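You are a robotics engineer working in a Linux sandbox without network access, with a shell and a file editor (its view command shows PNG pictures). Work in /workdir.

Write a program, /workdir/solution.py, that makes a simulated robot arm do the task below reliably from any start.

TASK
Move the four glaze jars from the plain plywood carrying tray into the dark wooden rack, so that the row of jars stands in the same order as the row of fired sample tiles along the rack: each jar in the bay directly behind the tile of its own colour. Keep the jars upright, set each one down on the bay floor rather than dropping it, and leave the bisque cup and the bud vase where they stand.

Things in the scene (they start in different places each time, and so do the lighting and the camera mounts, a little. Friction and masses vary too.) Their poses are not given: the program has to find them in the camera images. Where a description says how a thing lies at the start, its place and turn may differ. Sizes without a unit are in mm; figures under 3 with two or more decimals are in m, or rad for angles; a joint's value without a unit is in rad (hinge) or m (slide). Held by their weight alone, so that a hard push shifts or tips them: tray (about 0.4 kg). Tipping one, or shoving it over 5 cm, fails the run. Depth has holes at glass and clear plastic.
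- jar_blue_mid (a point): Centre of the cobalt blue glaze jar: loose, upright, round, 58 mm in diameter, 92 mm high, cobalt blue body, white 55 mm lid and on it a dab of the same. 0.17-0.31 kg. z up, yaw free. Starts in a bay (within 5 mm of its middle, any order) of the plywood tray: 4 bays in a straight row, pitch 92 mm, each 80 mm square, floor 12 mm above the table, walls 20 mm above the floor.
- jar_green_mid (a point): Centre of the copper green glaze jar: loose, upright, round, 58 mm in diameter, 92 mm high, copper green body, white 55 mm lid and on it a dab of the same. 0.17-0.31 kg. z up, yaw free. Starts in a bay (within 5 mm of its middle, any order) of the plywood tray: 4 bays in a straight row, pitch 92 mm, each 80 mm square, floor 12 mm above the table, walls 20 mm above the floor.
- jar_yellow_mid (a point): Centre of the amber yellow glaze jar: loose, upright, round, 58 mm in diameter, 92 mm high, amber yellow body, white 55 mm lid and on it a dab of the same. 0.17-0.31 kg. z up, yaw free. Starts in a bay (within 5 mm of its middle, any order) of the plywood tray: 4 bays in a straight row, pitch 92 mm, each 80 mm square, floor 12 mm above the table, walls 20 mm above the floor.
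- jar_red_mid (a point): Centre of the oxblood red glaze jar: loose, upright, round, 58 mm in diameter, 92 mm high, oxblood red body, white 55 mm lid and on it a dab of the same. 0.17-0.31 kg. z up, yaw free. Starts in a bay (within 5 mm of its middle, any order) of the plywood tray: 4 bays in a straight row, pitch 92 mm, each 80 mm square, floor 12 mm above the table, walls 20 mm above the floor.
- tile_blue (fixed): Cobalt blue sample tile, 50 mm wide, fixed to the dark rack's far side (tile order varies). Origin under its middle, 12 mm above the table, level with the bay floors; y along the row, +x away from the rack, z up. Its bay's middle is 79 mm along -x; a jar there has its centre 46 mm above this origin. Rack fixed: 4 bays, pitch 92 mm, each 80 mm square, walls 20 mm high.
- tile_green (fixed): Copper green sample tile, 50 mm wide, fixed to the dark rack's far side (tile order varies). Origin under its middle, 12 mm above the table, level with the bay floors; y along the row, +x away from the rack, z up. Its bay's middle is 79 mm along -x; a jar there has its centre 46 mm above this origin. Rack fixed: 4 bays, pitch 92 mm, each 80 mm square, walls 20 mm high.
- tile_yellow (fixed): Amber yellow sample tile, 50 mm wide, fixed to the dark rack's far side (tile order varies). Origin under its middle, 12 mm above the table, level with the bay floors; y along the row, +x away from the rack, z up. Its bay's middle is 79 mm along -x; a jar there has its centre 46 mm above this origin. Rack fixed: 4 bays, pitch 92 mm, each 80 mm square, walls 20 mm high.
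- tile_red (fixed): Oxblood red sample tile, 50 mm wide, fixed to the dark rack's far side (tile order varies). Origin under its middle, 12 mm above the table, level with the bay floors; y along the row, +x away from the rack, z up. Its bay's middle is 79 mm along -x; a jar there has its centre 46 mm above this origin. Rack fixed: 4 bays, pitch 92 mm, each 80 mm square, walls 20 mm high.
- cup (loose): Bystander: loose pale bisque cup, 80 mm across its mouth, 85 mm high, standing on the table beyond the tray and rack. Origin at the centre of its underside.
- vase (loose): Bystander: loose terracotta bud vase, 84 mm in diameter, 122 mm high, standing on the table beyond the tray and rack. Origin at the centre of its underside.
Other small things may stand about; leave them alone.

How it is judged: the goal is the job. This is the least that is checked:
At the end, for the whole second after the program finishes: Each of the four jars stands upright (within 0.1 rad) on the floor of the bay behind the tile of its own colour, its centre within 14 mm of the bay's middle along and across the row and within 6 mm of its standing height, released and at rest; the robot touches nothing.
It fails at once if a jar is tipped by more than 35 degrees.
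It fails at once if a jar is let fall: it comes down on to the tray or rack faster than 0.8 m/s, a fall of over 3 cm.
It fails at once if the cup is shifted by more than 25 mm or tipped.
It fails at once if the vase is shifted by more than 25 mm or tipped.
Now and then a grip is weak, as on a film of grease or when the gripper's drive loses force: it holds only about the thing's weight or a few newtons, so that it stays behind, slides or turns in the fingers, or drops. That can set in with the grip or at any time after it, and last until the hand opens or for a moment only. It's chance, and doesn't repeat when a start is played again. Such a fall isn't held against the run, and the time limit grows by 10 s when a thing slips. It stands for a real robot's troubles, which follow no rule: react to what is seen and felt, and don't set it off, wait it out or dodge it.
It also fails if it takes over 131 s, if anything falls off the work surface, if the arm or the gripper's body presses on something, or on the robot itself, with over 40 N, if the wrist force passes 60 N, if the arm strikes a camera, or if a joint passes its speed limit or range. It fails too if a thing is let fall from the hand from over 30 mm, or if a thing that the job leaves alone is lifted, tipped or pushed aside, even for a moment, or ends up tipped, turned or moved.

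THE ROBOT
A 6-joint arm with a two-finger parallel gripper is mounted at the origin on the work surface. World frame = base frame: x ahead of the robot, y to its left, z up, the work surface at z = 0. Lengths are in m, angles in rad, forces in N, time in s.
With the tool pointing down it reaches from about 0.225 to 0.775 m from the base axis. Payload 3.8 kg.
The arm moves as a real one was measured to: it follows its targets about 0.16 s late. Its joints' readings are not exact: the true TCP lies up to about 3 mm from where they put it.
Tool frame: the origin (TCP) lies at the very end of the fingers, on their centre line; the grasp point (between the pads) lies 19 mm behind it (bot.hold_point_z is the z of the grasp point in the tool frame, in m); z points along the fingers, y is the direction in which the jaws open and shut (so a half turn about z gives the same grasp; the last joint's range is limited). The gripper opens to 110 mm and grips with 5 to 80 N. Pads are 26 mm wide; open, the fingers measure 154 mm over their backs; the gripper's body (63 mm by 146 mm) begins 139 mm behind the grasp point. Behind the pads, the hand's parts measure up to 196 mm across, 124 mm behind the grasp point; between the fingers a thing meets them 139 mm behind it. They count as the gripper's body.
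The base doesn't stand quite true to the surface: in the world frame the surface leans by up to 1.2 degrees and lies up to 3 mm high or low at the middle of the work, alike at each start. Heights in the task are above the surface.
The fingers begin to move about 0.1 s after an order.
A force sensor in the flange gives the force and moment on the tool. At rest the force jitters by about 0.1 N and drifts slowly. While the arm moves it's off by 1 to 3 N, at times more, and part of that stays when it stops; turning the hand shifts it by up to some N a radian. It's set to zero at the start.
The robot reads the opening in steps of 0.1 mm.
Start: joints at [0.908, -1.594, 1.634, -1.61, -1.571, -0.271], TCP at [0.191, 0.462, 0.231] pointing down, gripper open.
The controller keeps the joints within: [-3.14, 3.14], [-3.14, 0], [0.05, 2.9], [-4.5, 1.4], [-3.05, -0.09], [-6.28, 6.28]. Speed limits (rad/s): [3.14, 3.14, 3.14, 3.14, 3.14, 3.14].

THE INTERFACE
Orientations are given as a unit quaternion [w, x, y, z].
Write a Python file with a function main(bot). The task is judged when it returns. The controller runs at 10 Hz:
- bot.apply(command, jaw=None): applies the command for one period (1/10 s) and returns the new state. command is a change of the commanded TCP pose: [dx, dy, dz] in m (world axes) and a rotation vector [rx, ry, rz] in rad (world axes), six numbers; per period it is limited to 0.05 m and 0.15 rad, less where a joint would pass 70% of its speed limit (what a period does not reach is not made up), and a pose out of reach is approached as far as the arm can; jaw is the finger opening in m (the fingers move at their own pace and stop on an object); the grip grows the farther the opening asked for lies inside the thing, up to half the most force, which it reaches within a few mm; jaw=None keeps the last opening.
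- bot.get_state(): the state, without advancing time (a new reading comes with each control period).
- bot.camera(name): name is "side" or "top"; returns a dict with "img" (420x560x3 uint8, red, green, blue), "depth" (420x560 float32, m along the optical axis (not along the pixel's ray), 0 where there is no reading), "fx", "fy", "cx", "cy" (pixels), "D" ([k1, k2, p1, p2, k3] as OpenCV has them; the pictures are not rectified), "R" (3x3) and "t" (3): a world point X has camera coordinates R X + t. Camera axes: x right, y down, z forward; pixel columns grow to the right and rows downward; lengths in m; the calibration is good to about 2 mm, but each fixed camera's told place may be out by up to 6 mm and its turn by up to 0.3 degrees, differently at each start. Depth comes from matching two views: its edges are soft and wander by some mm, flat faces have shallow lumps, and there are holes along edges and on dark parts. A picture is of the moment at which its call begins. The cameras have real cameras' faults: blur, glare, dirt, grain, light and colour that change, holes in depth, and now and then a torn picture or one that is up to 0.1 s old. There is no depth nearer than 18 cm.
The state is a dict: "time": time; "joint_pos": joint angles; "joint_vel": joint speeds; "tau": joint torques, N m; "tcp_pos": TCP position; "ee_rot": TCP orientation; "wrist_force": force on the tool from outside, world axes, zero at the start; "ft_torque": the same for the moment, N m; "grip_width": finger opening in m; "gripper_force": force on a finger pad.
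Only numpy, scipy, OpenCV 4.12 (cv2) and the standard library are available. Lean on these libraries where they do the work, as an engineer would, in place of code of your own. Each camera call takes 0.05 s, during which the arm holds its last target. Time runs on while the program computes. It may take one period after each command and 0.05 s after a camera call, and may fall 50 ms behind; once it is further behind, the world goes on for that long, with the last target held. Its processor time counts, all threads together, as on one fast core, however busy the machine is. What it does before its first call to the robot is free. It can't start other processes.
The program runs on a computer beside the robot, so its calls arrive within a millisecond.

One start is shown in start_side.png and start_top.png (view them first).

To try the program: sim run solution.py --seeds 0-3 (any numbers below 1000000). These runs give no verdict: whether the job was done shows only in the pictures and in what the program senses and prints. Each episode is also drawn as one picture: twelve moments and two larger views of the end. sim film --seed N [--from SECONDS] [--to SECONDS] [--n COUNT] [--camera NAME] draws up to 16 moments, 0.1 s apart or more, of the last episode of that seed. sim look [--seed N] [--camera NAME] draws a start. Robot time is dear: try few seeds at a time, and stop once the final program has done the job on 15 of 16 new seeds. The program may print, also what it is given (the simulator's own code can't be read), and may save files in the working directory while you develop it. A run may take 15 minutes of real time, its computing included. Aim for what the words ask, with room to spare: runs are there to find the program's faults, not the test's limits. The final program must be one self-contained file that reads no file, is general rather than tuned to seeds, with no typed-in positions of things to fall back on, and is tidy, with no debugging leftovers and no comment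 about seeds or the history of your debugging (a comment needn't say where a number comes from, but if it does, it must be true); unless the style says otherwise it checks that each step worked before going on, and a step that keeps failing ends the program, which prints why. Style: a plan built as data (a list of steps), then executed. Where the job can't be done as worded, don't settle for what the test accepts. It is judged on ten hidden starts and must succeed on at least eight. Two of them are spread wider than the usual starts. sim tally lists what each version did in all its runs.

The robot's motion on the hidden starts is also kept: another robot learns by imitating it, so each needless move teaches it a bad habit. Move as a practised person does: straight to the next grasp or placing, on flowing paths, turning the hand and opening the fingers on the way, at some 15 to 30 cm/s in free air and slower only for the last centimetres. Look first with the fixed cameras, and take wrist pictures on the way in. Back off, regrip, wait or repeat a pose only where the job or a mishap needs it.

View /workdir/start_side.png

View /workdir/start_top.png

```bash
cd /workdir; ls -la; sim --help; sim run --help; nproc; python3 -c "import matplotlib; print('mpl')"
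```

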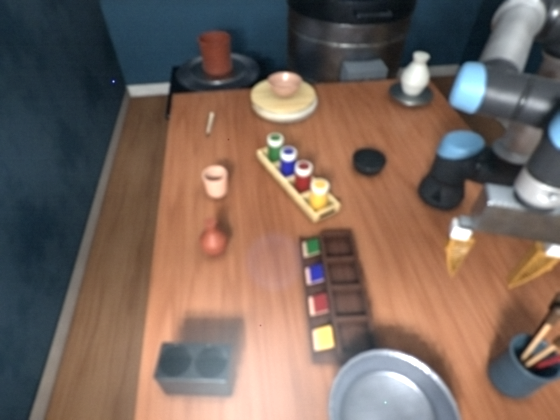

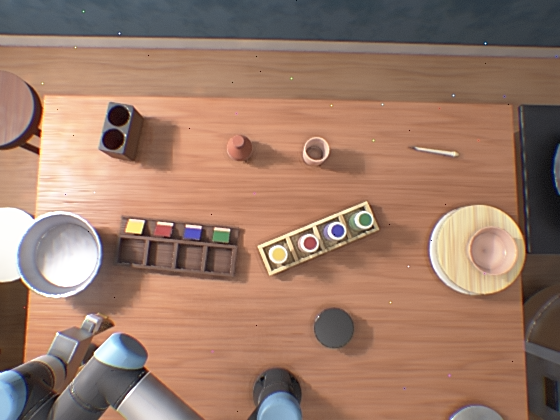

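```text
total 600
drwxr-xr-x  3 agent agent   4096 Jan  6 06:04 .
drwxr-xr-x 23 root  root    4096 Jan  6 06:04 ..
drwxr-xr-x  2 agent agent   4096 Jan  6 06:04 pics
-rw-r--r--  1 agent agent 283276 Jan  1  1970 start_side.png
-rw-r--r--  1 agent agent 312898 Jan  1  1970 start_top.png
usage: sim [-h] {run,look,film,tally} ...

positional arguments:
  {run,look,film,tally}

options:
  -h, --help            show this help message and exit
usage: sim run [-h] [--seeds SEEDS] [--film] program

positional arguments:
  program

options:
  -h, --help     show this help message and exit
  --seeds SEEDS
  --film
4
Traceback (most recent call last):
  File "<string>", line 1, in <module>
    import matplotlib; print('mpl')
    ^^^^^^^^^^^^^^^^^
ModuleNotFoundError: No module named 'matplotlib'
```

```bash
cd /workdir; mkdir -p data; cat > cap.py <<'E'
import numpy as np, pickle, os, hashlib
def main(bot):
    s=bot.get_state()
    d={'state':s,'top':[],'side':[]}
    for i in range(4):
        for n in('top','side'): d[n].append(bot.camera(n))
    h=hashlib.md5(d['top'][0]['img'].tobytes()).hexdigest()[:6]
    pickle.dump(d,open(f'data/{h}.pkl','wb'))
    print(h,bot.hold_point_z,[a for a in dir(bot) if a[0]!='_'])
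    print(s)
    for n in('top','side'): print({k:np.round(v,3).tolist() for k,v in d[n][0].items() if k not in('img','depth')})
E
time sim run cap.py --seeds 0-11; ls data pics
```

```text
seed 0: ran (1.7 s)
  peaks (forces smoothed over 0.04 s; joint_speed as a share of its limit): {'wrist_N': 0.02, 'joint_speed': 0.0}
  printed:
    5d8185 -0.0189 ['IKError', 'apply', 'camera', 'get_state', 'hold_point_z']
    {'time': 0.0, 'joint_pos': array([ 0.907692, -1.594296,  1.633812, -1.610304, -1.5708  , -0.271308]), 'joint_vel': array([ 0.00076769, -0.00057668, -0.00210523,  0.00040934, -0.00116747,
            0.00010509]), 'tau': array([ 3.75678252e-01, -2.36444744e+01, -2.45562997e+01, -2.83004520e+00,
            2.39267873e-02,  7.73733662e-03]), 'tcp_pos': array([0.19091876, 0.46210941, 0.23109558]), 'ee_rot': array([-3.37982494e-06, -5.55945483e-01,  8.31218756e-01, -3.04692807e-06]), 'wrist_force': array([0., 0., 0.]), 'ft_torque': array([-3.23651807e-05, -4.55388432e-04,  2.75469198e-04]), 'gripper_force': 0.0, 'grip_width': 0.11045200000000001}
    {'fx': 381.727, 'fy': 380.739, 'cx': 271.275, 'cy': 211.626, 'D': [-0.051, 0.054, -0.0, 0.001, -0.017], 'R': [[-0.007, -1.0, 0.006], [-0.992, 0.007, -0.127], [0.127, -0.007, -0.992]], 't': [0.033, 0.585, 1.156]}
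    {'fx': 373.123, 'fy': 373.123, 'cx': 279.5, 'cy': 209.5, 'D': [-0.05, 0.06, 0.0, 0.0, 0.0], 'R': [[-0.996, 0.092, 0.003], [0.065, 0.723, -0.688], [-0.065, -0.685, -0.726]], 't': [0.577, -0.015, 1.246]}
seed 1: ran (1.7 s)
  peaks (forces smoothed over 0.04 s; joint_speed as a share of its limit): {'wrist_N': 0.02, 'joint_speed': 0.0}
  printed:
    da31cd -0.0189 ['IKError', 'apply', 'camera', 'get_state', 'hold_point_z']
    {'time': 0.0, 'joint_pos': array([ 0.907704, -1.594296,  1.6338  , -1.610304, -1.5708  , -0.271296]), 'joint_vel': array([-1.81923185e-04,  9.27305193e-05, -1.90269703e-03,  9.23705149e-04,
            1.47499879e-03,  1.30328517e-03]), 'tau': array([ 3.79857767e-01, -2.36697479e+01, -2.45467606e+01, -2.82718295e+00,
            4.52246685e-02,  1.79760067e-02]), 'tcp_pos': array([0.19091585, 0.46211508, 0.23110148]), 'ee_rot': array([ 2.31900472e-06, -5.55945483e-01,  8.31218756e-01, -1.16980126e-06]), 'wrist_force': array([0., 0., 0.]), 'ft_torque': array([0.00527821, 0.0035186 , 0.00198889]), 'gripper_force': 0.0, 'grip_width': 0.11045200000000001}
    {'fx': 381.727, 'fy': 380.739, 'cx': 271.275, 'cy': 211.626, 'D': [-0.051, 0.054, -0.0, 0.001, -0.017], 'R': [[-0.02, -1.0, 0.002], [-0.991, 0.02, -0.136], [0.135, -0.005, -0.991]], 't': [0.053, 0.578, 1.175]}
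    {'fx': 373.123, 'fy': 373.123, 'cx': 279.5, 'cy': 209.5, 'D': [-0.05, 0.06, 0.0, 0.0, 0.0], 'R': [[-0.992, 0.127, -0.028], [0.111, 0.722, -0.683], [-0.067, -0.68, -0.73]], 't': [0.57, -0.049, 1.269]}
seed 2: ran (1.7 s)
  peaks (forces smoothed over 0.04 s; joint_speed as a share of its limit): {'wrist_N': 0.02, 'joint_speed': 0.0}
  printed:
    a03830 -0.0189 ['IKError', 'apply', 'camera', 'get_state', 'hold_point_z']
    {'time': 0.0, 'joint_pos': array([ 0.907704, -1.594296,  1.6338  , -1.610304, -1.5708  , -0.271296]), 'joint_vel': array([-0.00035317, -0.00076464,  0.00014319,  0.00147632,  0.00080961,
           -0.00090464]), 'tau': array([ 3.75747490e-01, -2.36867370e+01, -2.45570529e+01, -2.83042943e+00,
            2.56756291e-02, -1.38553675e-02]), 'tcp_pos': array([0.19091585, 0.46211508, 0.23110148]), 'ee_rot': array([ 2.31900472e-06, -5.55945483e-01,  8.31218756e-01, -1.16980126e-06]), 'wrist_force': array([0., 0., 0.]), 'ft_torque': array([-8.10265254e-05,  7.66808724e-04,  5.78245437e-04]), 'gripper_force': 0.0, 'grip_width': 0.11045200000000001}
    {'fx': 381.727, 'fy': 380.739, 'cx': 271.275, 'cy': 211.626, 'D': [-0.051, 0.054, -0.0, 0.001, -0.017], 'R': [[0.012, -0.999, 0.031], [-0.991, -0.016, -0.131], [0.131, -0.029, -0.991]], 't': [0.021, 0.586, 1.184]}
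    {'fx': 373.123, 'fy': 373.123, 'cx': 279.5, 'cy': 209.5, 'D': [-0.05, 0.06, 0.0, 0.0, 0.0], 'R': [[-0.997, 0.081, -0.01], [0.066, 0.729, -0.681], [-0.048, -0.68, -0.732]], 't': [0.592, -0.013, 1.276]}
seed 3: ran (1.7 s)
  peaks (forces smoothed over 0.04 s; joint_speed as a share of its limit): {'wrist_N': 0.02, 'joint_speed': 0.0}
  printed:
    545542 -0.0189 ['IKError', 'apply', 'camera', 'get_state', 'hold_point_z']
    {'time': 0.0, 'joint_pos': array([ 0.907704, -1.594296,  1.6338  , -1.610304, -1.570788, -0.271296]), 'joint_vel': array([-0.00057932,  0.00053677, -0.00057978,  0.00174967, -0.00029374,
           -0.00058216]), 'tau': array([ 3.59616260e-01, -2.37152804e+01, -2.45613950e+01, -2.80880652e+00,
            3.47705597e-02, -2.73597603e-03]), 'tcp_pos': array([0.19091262, 0.4621176 , 0.23110148]), 'ee_rot': array([ 4.41837353e-07, -5.55945483e-01,  8.31218756e-01,  4.52899183e-06]), 'wrist_force': array([0., 0., 0.]), 'ft_torque': array([-0.00415524,  0.00065083,  0.00316765]), 'gripper_force': 0.0, 'grip_width': 0.11045200000000001}
    {'fx': 381.727, 'fy': 380.739, 'cx': 271.275, 'cy': 211.626, 'D': [-0.051, 0.054, -0.0, 0.001, -0.017], 'R': [[0.023, -1.0, -0.003], [-0.994, -0.023, -0.103], [0.102, 0.006, -0.995]], 't': [0.041, 0.566, 1.197]}
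    {'fx': 373.123, 'fy': 373.123, 'cx': 279.5, 'cy': 209.5, 'D': [-0.05, 0.06, 0.0, 0.0, 0.0], 'R': [[-0.996, 0.091, -0.007], [0.069, 0.703, -0.708], [-0.06, -0.706, -0.706]], 't': [0.563, 0.002, 1.258]}
seed 4: ran (1.7 s)
  peaks (forces smoothed over 0.04 s; joint_speed as a share of its limit): {'wrist_N': 0.02, 'joint_speed': 0.0}
  printed:
    f82da8 -0.0189 ['IKError', 'apply', 'camera', 'get_state', 'hold_point_z']
    {'time': 0.0, 'joint_pos': array([ 0.907704, -1.594296,  1.6338  , -1.610292, -1.5708  , -0.271296]), 'joint_vel': array([-6.90828399e-05,  1.75836574e-04, -1.12065148e-03,  3.67897327e-04,
           -6.56267200e-04,  4.31744540e-04]), 'tau': array([ 3.72386271e-01, -2.37016911e+01, -2.45614813e+01, -2.82278631e+00,
            8.43914803e-03, -1.05189146e-02]), 'tcp_pos': array([0.19091333, 0.46211185, 0.23110028]), 'ee_rot': array([-3.37978837e-06, -5.55945483e-01,  8.31218756e-01, -3.04696862e-06]), 'wrist_force': array([0., 0., 0.]), 'ft_torque': array([ 0.00073711, -0.00137864,  0.00645134]), 'gripper_force': 0.0, 'grip_width': 0.11045200000000001}
    {'fx': 381.727, 'fy': 380.739, 'cx': 271.275, 'cy': 211.626, 'D': [-0.051, 0.054, -0.0, 0.001, -0.017], 'R': [[0.013, -1.0, -0.012], [-0.99, -0.012, -0.14], [0.14, 0.014, -0.99]], 't': [0.044, 0.588, 1.172]}
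    {'fx': 373.123, 'fy': 373.123, 'cx': 279.5, 'cy': 209.5, 'D': [-0.05, 0.06, 0.0, 0.0, 0.0], 'R': [[-0.988, 0.152, -0.006], [0.116, 0.725, -0.679], [-0.099, -0.672, -0.734]], 't': [0.547, -0.029, 1.28]}
seed 5: ran (1.7 s)
  peaks (forces smoothed over 0.04 s; joint_speed as a share of its limit): {'wrist_N': 0.02, 'joint_speed': 0.0}
  printed:
    60c144 -0.0189 ['IKError', 'apply', 'camera', 'get_state', 'hold_point_z']
    {'time': 0.0, 'joint_pos': array([ 0.907704, -1.594296,  1.6338  , -1.610304, -1.5708  , -0.271308]), 'joint_vel': array([ 4.54142840e-04,  1.29992075e-03, -1.39953872e-03, -2.44785095e-04,
            4.00765217e-04,  8.35032597e-05]), 'tau': array([ 3.74292693e-01, -2.37370153e+01, -2.45807859e+01, -2.81390302e+00,
            3.26625511e-03,  9.00093495e-03]), 'tcp_pos': array([0.19091585, 0.46211508, 0.23110148]), 'ee_rot': array([ 2.31899770e-06, -5.55950470e-01,  8.31215420e-01, -1.16981517e-06]), 'wrist_force': array([0., 0., 0.]), 'ft_torque': array([-0.00620871, -0.00218367, -0.00052969]), 'gripper_force': 0.0, 'grip_width': 0.11045200000000001}
    {'fx': 381.727, 'fy': 380.739, 'cx': 271.275, 'cy': 211.626, 'D': [-0.051, 0.054, -0.0, 0.001, -0.017], 'R': [[-0.016, -1.0, 0.021], [-0.992, 0.014, -0.122], [0.122, -0.022, -0.992]], 't': [0.04, 0.573, 1.172]}
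    {'fx': 373.123, 'fy': 373.123, 'cx': 279.5, 'cy': 209.5, 'D': [-0.05, 0.06, 0.0, 0.0, 0.0], 'R': [[-0.993, 0.114, -0.031], [0.104, 0.715, -0.692], [-0.057, -0.69, -0.722]], 't': [0.567, -0.024, 1.262]}
seed 6: ran (1.7 s)
  peaks (forces smoothed over 0.04 s; joint_speed as a share of its limit): {'wrist_N': 0.02, 'joint_speed': 0.0}
  printed:
    23e827 -0.0189 ['IKError', 'apply', 'camera', 'get_state', 'hold_point_z']
    {'time': 0.0, 'joint_pos': array([ 0.907692, -1.594308,  1.6338  , -1.610304, -1.5708  , -0.271296]), 'joint_vel': array([-0.00066136,  0.00103461, -0.00062889,  0.00025947, -0.00046239,
            0.00053419]), 'tau': array([ 3.66393069e-01, -2.37037253e+01, -2.45583281e+01, -2.80472467e+00,
            4.41210239e-02,  8.64625895e-03]), 'tcp_pos': array([0.19092089, 0.46211214, 0.23110726]), 'ee_rot': array([ 8.01780205e-06, -5.55940496e-01,  8.31222091e-01,  7.07317997e-07]), 'wrist_force': array([0., 0., 0.]), 'ft_torque': array([ 0.00076793, -0.00415497,  0.002865  ]), 'gripper_force': 0.0, 'grip_width': 0.11045200000000001}
    {'fx': 381.727, 'fy': 380.739, 'cx': 271.275, 'cy': 211.626, 'D': [-0.051, 0.054, -0.0, 0.001, -0.017], 'R': [[0.01, -1.0, 0.005], [-0.994, -0.011, -0.111], [0.111, -0.004, -0.994]], 't': [0.021, 0.588, 1.177]}
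    {'fx': 373.123, 'fy': 373.123, 'cx': 279.5, 'cy': 209.5, 'D': [-0.05, 0.06, 0.0, 0.0, 0.0], 'R': [[-0.994, 0.113, 0.002], [0.079, 0.714, -0.696], [-0.08, -0.692, -0.718]], 't': [0.558, -0.001, 1.266]}
seed 7: ran (1.7 s)
  peaks (forces smoothed over 0.04 s; joint_speed as a share of its limit): {'wrist_N': 0.02, 'joint_speed': 0.0}
  printed:
    dd873c -0.0189 ['IKError', 'apply', 'camera', 'get_state', 'hold_point_z']
    {'time': 0.0, 'joint_pos': array([ 0.907692, -1.594296,  1.6338  , -1.610304, -1.5708  , -0.271308]), 'joint_vel': array([-4.66591185e-04, -9.74671116e-05, -6.57502479e-04,  1.10452639e-03,
            1.11619671e-03, -6.88677334e-04]), 'tau': array([ 3.71885815e-01, -2.36819953e+01, -2.45739499e+01, -2.78634406e+00,
            1.09075499e-02, -2.67754118e-02]), 'tcp_pos': array([0.19092139, 0.46211279, 0.23110148]), 'ee_rot': array([ 2.31899068e-06, -5.55945483e-01,  8.31218756e-01, -1.16982909e-06]), 'wrist_force': array([0., 0., 0.]), 'ft_torque': array([ 0.00489632, -0.00170665, -0.00452079]), 'gripper_force': 0.0, 'grip_width': 0.11045200000000001}
    {'fx': 381.727, 'fy': 380.739, 'cx': 271.275, 'cy': 211.626, 'D': [-0.051, 0.054, -0.0, 0.001, -0.017], 'R': [[0.029, -1.0, -0.009], [-0.99, -0.027, -0.141], [0.14, 0.013, -0.99]], 't': [0.037, 0.583, 1.154]}
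    {'fx': 373.123, 'fy': 373.123, 'cx': 279.5, 'cy': 209.5, 'D': [-0.05, 0.06, 0.0, 0.0, 0.0], 'R': [[-0.991, 0.13, -0.032], [0.118, 0.738, -0.665], [-0.063, -0.662, -0.747]], 't': [0.556, -0.065, 1.257]}
seed 8: ran (1.7 s)
  peaks (forces smoothed over 0.04 s; joint_speed as a share of its limit): {'wrist_N': 0.02, 'joint_speed': 0.0}
  printed:
    72db84 -0.0189 ['IKError', 'apply', 'camera', 'get_state', 'hold_point_z']
    {'time': 0.0, 'joint_pos': array([ 0.907704, -1.594296,  1.633788, -1.610292, -1.5708  , -0.271296]), 'joint_vel': array([-3.93628996e-04,  2.95548276e-04, -6.64892748e-04,  9.99533805e-04,
            5.13433242e-06,  4.40102096e-04]), 'tau': array([ 3.68988938e-01, -2.37192249e+01, -2.45899897e+01, -2.78692948e+00,
            6.05205365e-03, -6.74649058e-03]), 'tcp_pos': array([0.19091596, 0.46211522, 0.23110618]), 'ee_rot': array([ 2.31900472e-06, -5.55945483e-01,  8.31218756e-01, -1.16980126e-06]), 'wrist_force': array([0., 0., 0.]), 'ft_torque': array([-0.00465455,  0.00163012,  0.00098842]), 'gripper_force': 0.0, 'grip_width': 0.11045200000000001}
    {'fx': 381.727, 'fy': 380.739, 'cx': 271.275, 'cy': 211.626, 'D': [-0.051, 0.054, -0.0, 0.001, -0.017], 'R': [[0.023, -0.999, 0.033], [-0.994, -0.027, -0.11], [0.111, -0.03, -0.993]], 't': [0.005, 0.58, 1.183]}
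    {'fx': 373.123, 'fy': 373.123, 'cx': 279.5, 'cy': 209.5, 'D': [-0.05, 0.06, 0.0, 0.0, 0.0], 'R': [[-0.992, 0.129, -0.012], [0.103, 0.725, -0.681], [-0.08, -0.676, -0.732]], 't': [0.569, -0.024, 1.287]}
seed 9: ran (1.7 s)
  peaks (forces smoothed over 0.04 s; joint_speed as a share of its limit): {'wrist_N': 0.02, 'joint_speed': 0.0}
  printed:
    2a00a8 -0.0189 ['IKError', 'apply', 'camera', 'get_state', 'hold_point_z']
    {'time': 0.0, 'joint_pos': array([ 0.907704, -1.594308,  1.633812, -1.610292, -1.5708  , -0.271296]), 'joint_vel': array([-0.0008999 , -0.00058393, -0.00113454,  0.00089455,  0.00021229,
           -0.00055136]), 'tau': array([ 3.59685515e-01, -2.36911638e+01, -2.45563354e+01, -2.84009133e+00,
            6.73800120e-03,  2.52975800e-02]), 'tcp_pos': array([0.19091019, 0.46210783, 0.23110016]), 'ee_rot': array([-3.37978837e-06, -5.55945483e-01,  8.31218756e-01, -3.04696862e-06]), 'wrist_force': array([0., 0., 0.]), 'ft_torque': array([ 0.00100661, -0.00249441, -0.00236023]), 'gripper_force': 0.0, 'grip_width': 0.11045200000000001}
    {'fx': 381.727, 'fy': 380.739, 'cx': 271.275, 'cy': 211.626, 'D': [-0.051, 0.054, -0.0, 0.001, -0.017], 'R': [[-0.027, -1.0, 0.005], [-0.99, 0.026, -0.137], [0.136, -0.009, -0.991]], 't': [0.052, 0.591, 1.177]}
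    {'fx': 373.123, 'fy': 373.123, 'cx': 279.5, 'cy': 209.5, 'D': [-0.05, 0.06, 0.0, 0.0, 0.0], 'R': [[-0.996, 0.087, 0.008], [0.058, 0.731, -0.68], [-0.065, -0.677, -0.733]], 't': [0.587, -0.021, 1.275]}
seed 10: ran (1.7 s)
  peaks (forces smoothed over 0.04 s; joint_speed as a share of its limit): {'wrist_N': 0.02, 'joint_speed': 0.0}
  printed:
    9f0054 -0.0189 ['IKError', 'apply', 'camera', 'get_state', 'hold_point_z']
    {'time': 0.0, 'joint_pos': array([ 0.907704, -1.594296,  1.6338  , -1.610292, -1.5708  , -0.271308]), 'joint_vel': array([0.00052655, 0.00025721, 0.00012224, 0.00051812, 0.00032052,
           0.00017115]), 'tau': array([ 3.60253174e-01, -2.37096176e+01, -2.45758469e+01, -2.80552144e+00,
            5.04451322e-02,  8.05806691e-04]), 'tcp_pos': array([0.19091333, 0.46211185, 0.23110028]), 'ee_rot': array([-3.37980665e-06, -5.55950470e-01,  8.31215420e-01, -3.04694835e-06]), 'wrist_force': array([0., 0., 0.]), 'ft_torque': array([-0.00437088,  0.00281418,  0.00240106]), 'gripper_force': 0.0, 'grip_width': 0.11045200000000001}
    {'fx': 381.727, 'fy': 380.739, 'cx': 271.275, 'cy': 211.626, 'D': [-0.051, 0.054, -0.0, 0.001, -0.017], 'R': [[0.026, -1.0, 0.012], [-0.996, -0.027, -0.089], [0.089, -0.01, -0.996]], 't': [0.013, 0.562, 1.207]}
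    {'fx': 373.123, 'fy': 373.123, 'cx': 279.5, 'cy': 209.5, 'D': [-0.05, 0.06, 0.0, 0.0, 0.0], 'R': [[-0.995, 0.097, 0.011], [0.063, 0.727, -0.683], [-0.074, -0.68, -0.73]], 't': [0.577, -0.011, 1.294]}
seed 11: ran (1.7 s)
  peaks (forces smoothed over 0.04 s; joint_speed as a share of its limit): {'wrist_N': 0.02, 'joint_speed': 0.0}
  printed:
    fe658f -0.0189 ['IKError', 'apply', 'camera', 'get_state', 'hold_point_z']
    {'time': 0.0, 'joint_pos': array([ 0.907704, -1.594296,  1.6338  , -1.610316, -1.5708  , -0.271296]), 'joint_vel': array([ 0.00064736, -0.0005138 , -0.00195612, -0.00017805, -0.00022647,
           -0.00020615]), 'tau': array([  0.35842682, -23.7106254 , -24.58754317,  -2.78890479,
             0.03335871,  -0.04072306]), 'tcp_pos': array([0.19091837, 0.46211831, 0.23110268]), 'ee_rot': array([ 8.01779781e-06, -5.55945483e-01,  8.31218756e-01,  7.07366104e-07]), 'wrist_force': array([0., 0., 0.]), 'ft_torque': array([ 0.00286011, -0.00528616, -0.00472103]), 'gripper_force': 0.0, 'grip_width': 0.11045200000000001}
    {'fx': 381.727, 'fy': 380.739, 'cx': 271.275, 'cy': 211.626, 'D': [-0.051, 0.054, -0.0, 0.001, -0.017], 'R': [[-0.006, -1.0, -0.01], [-0.992, 0.007, -0.129], [0.129, 0.009, -0.992]], 't': [0.054, 0.58, 1.187]}
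    {'fx': 373.123, 'fy': 373.123, 'cx': 279.5, 'cy': 209.5, 'D': [-0.05, 0.06, 0.0, 0.0, 0.0], 'R': [[-0.989, 0.148, -0.014], [0.12, 0.741, -0.661], [-0.087, -0.656, -0.75]], 't': [0.549, -0.06, 1.29]}
12 run
data:
23e827.pkl
2a00a8.pkl
545542.pkl
5d8185.pkl
60c144.pkl
72db84.pkl
9f0054.pkl
a03830.pkl
da31cd.pkl
dd873c.pkl
f82da8.pkl
fe658f.pkl

pics:

real	0m43.094s
user	0m0.053s
sys	0m0.014s
```

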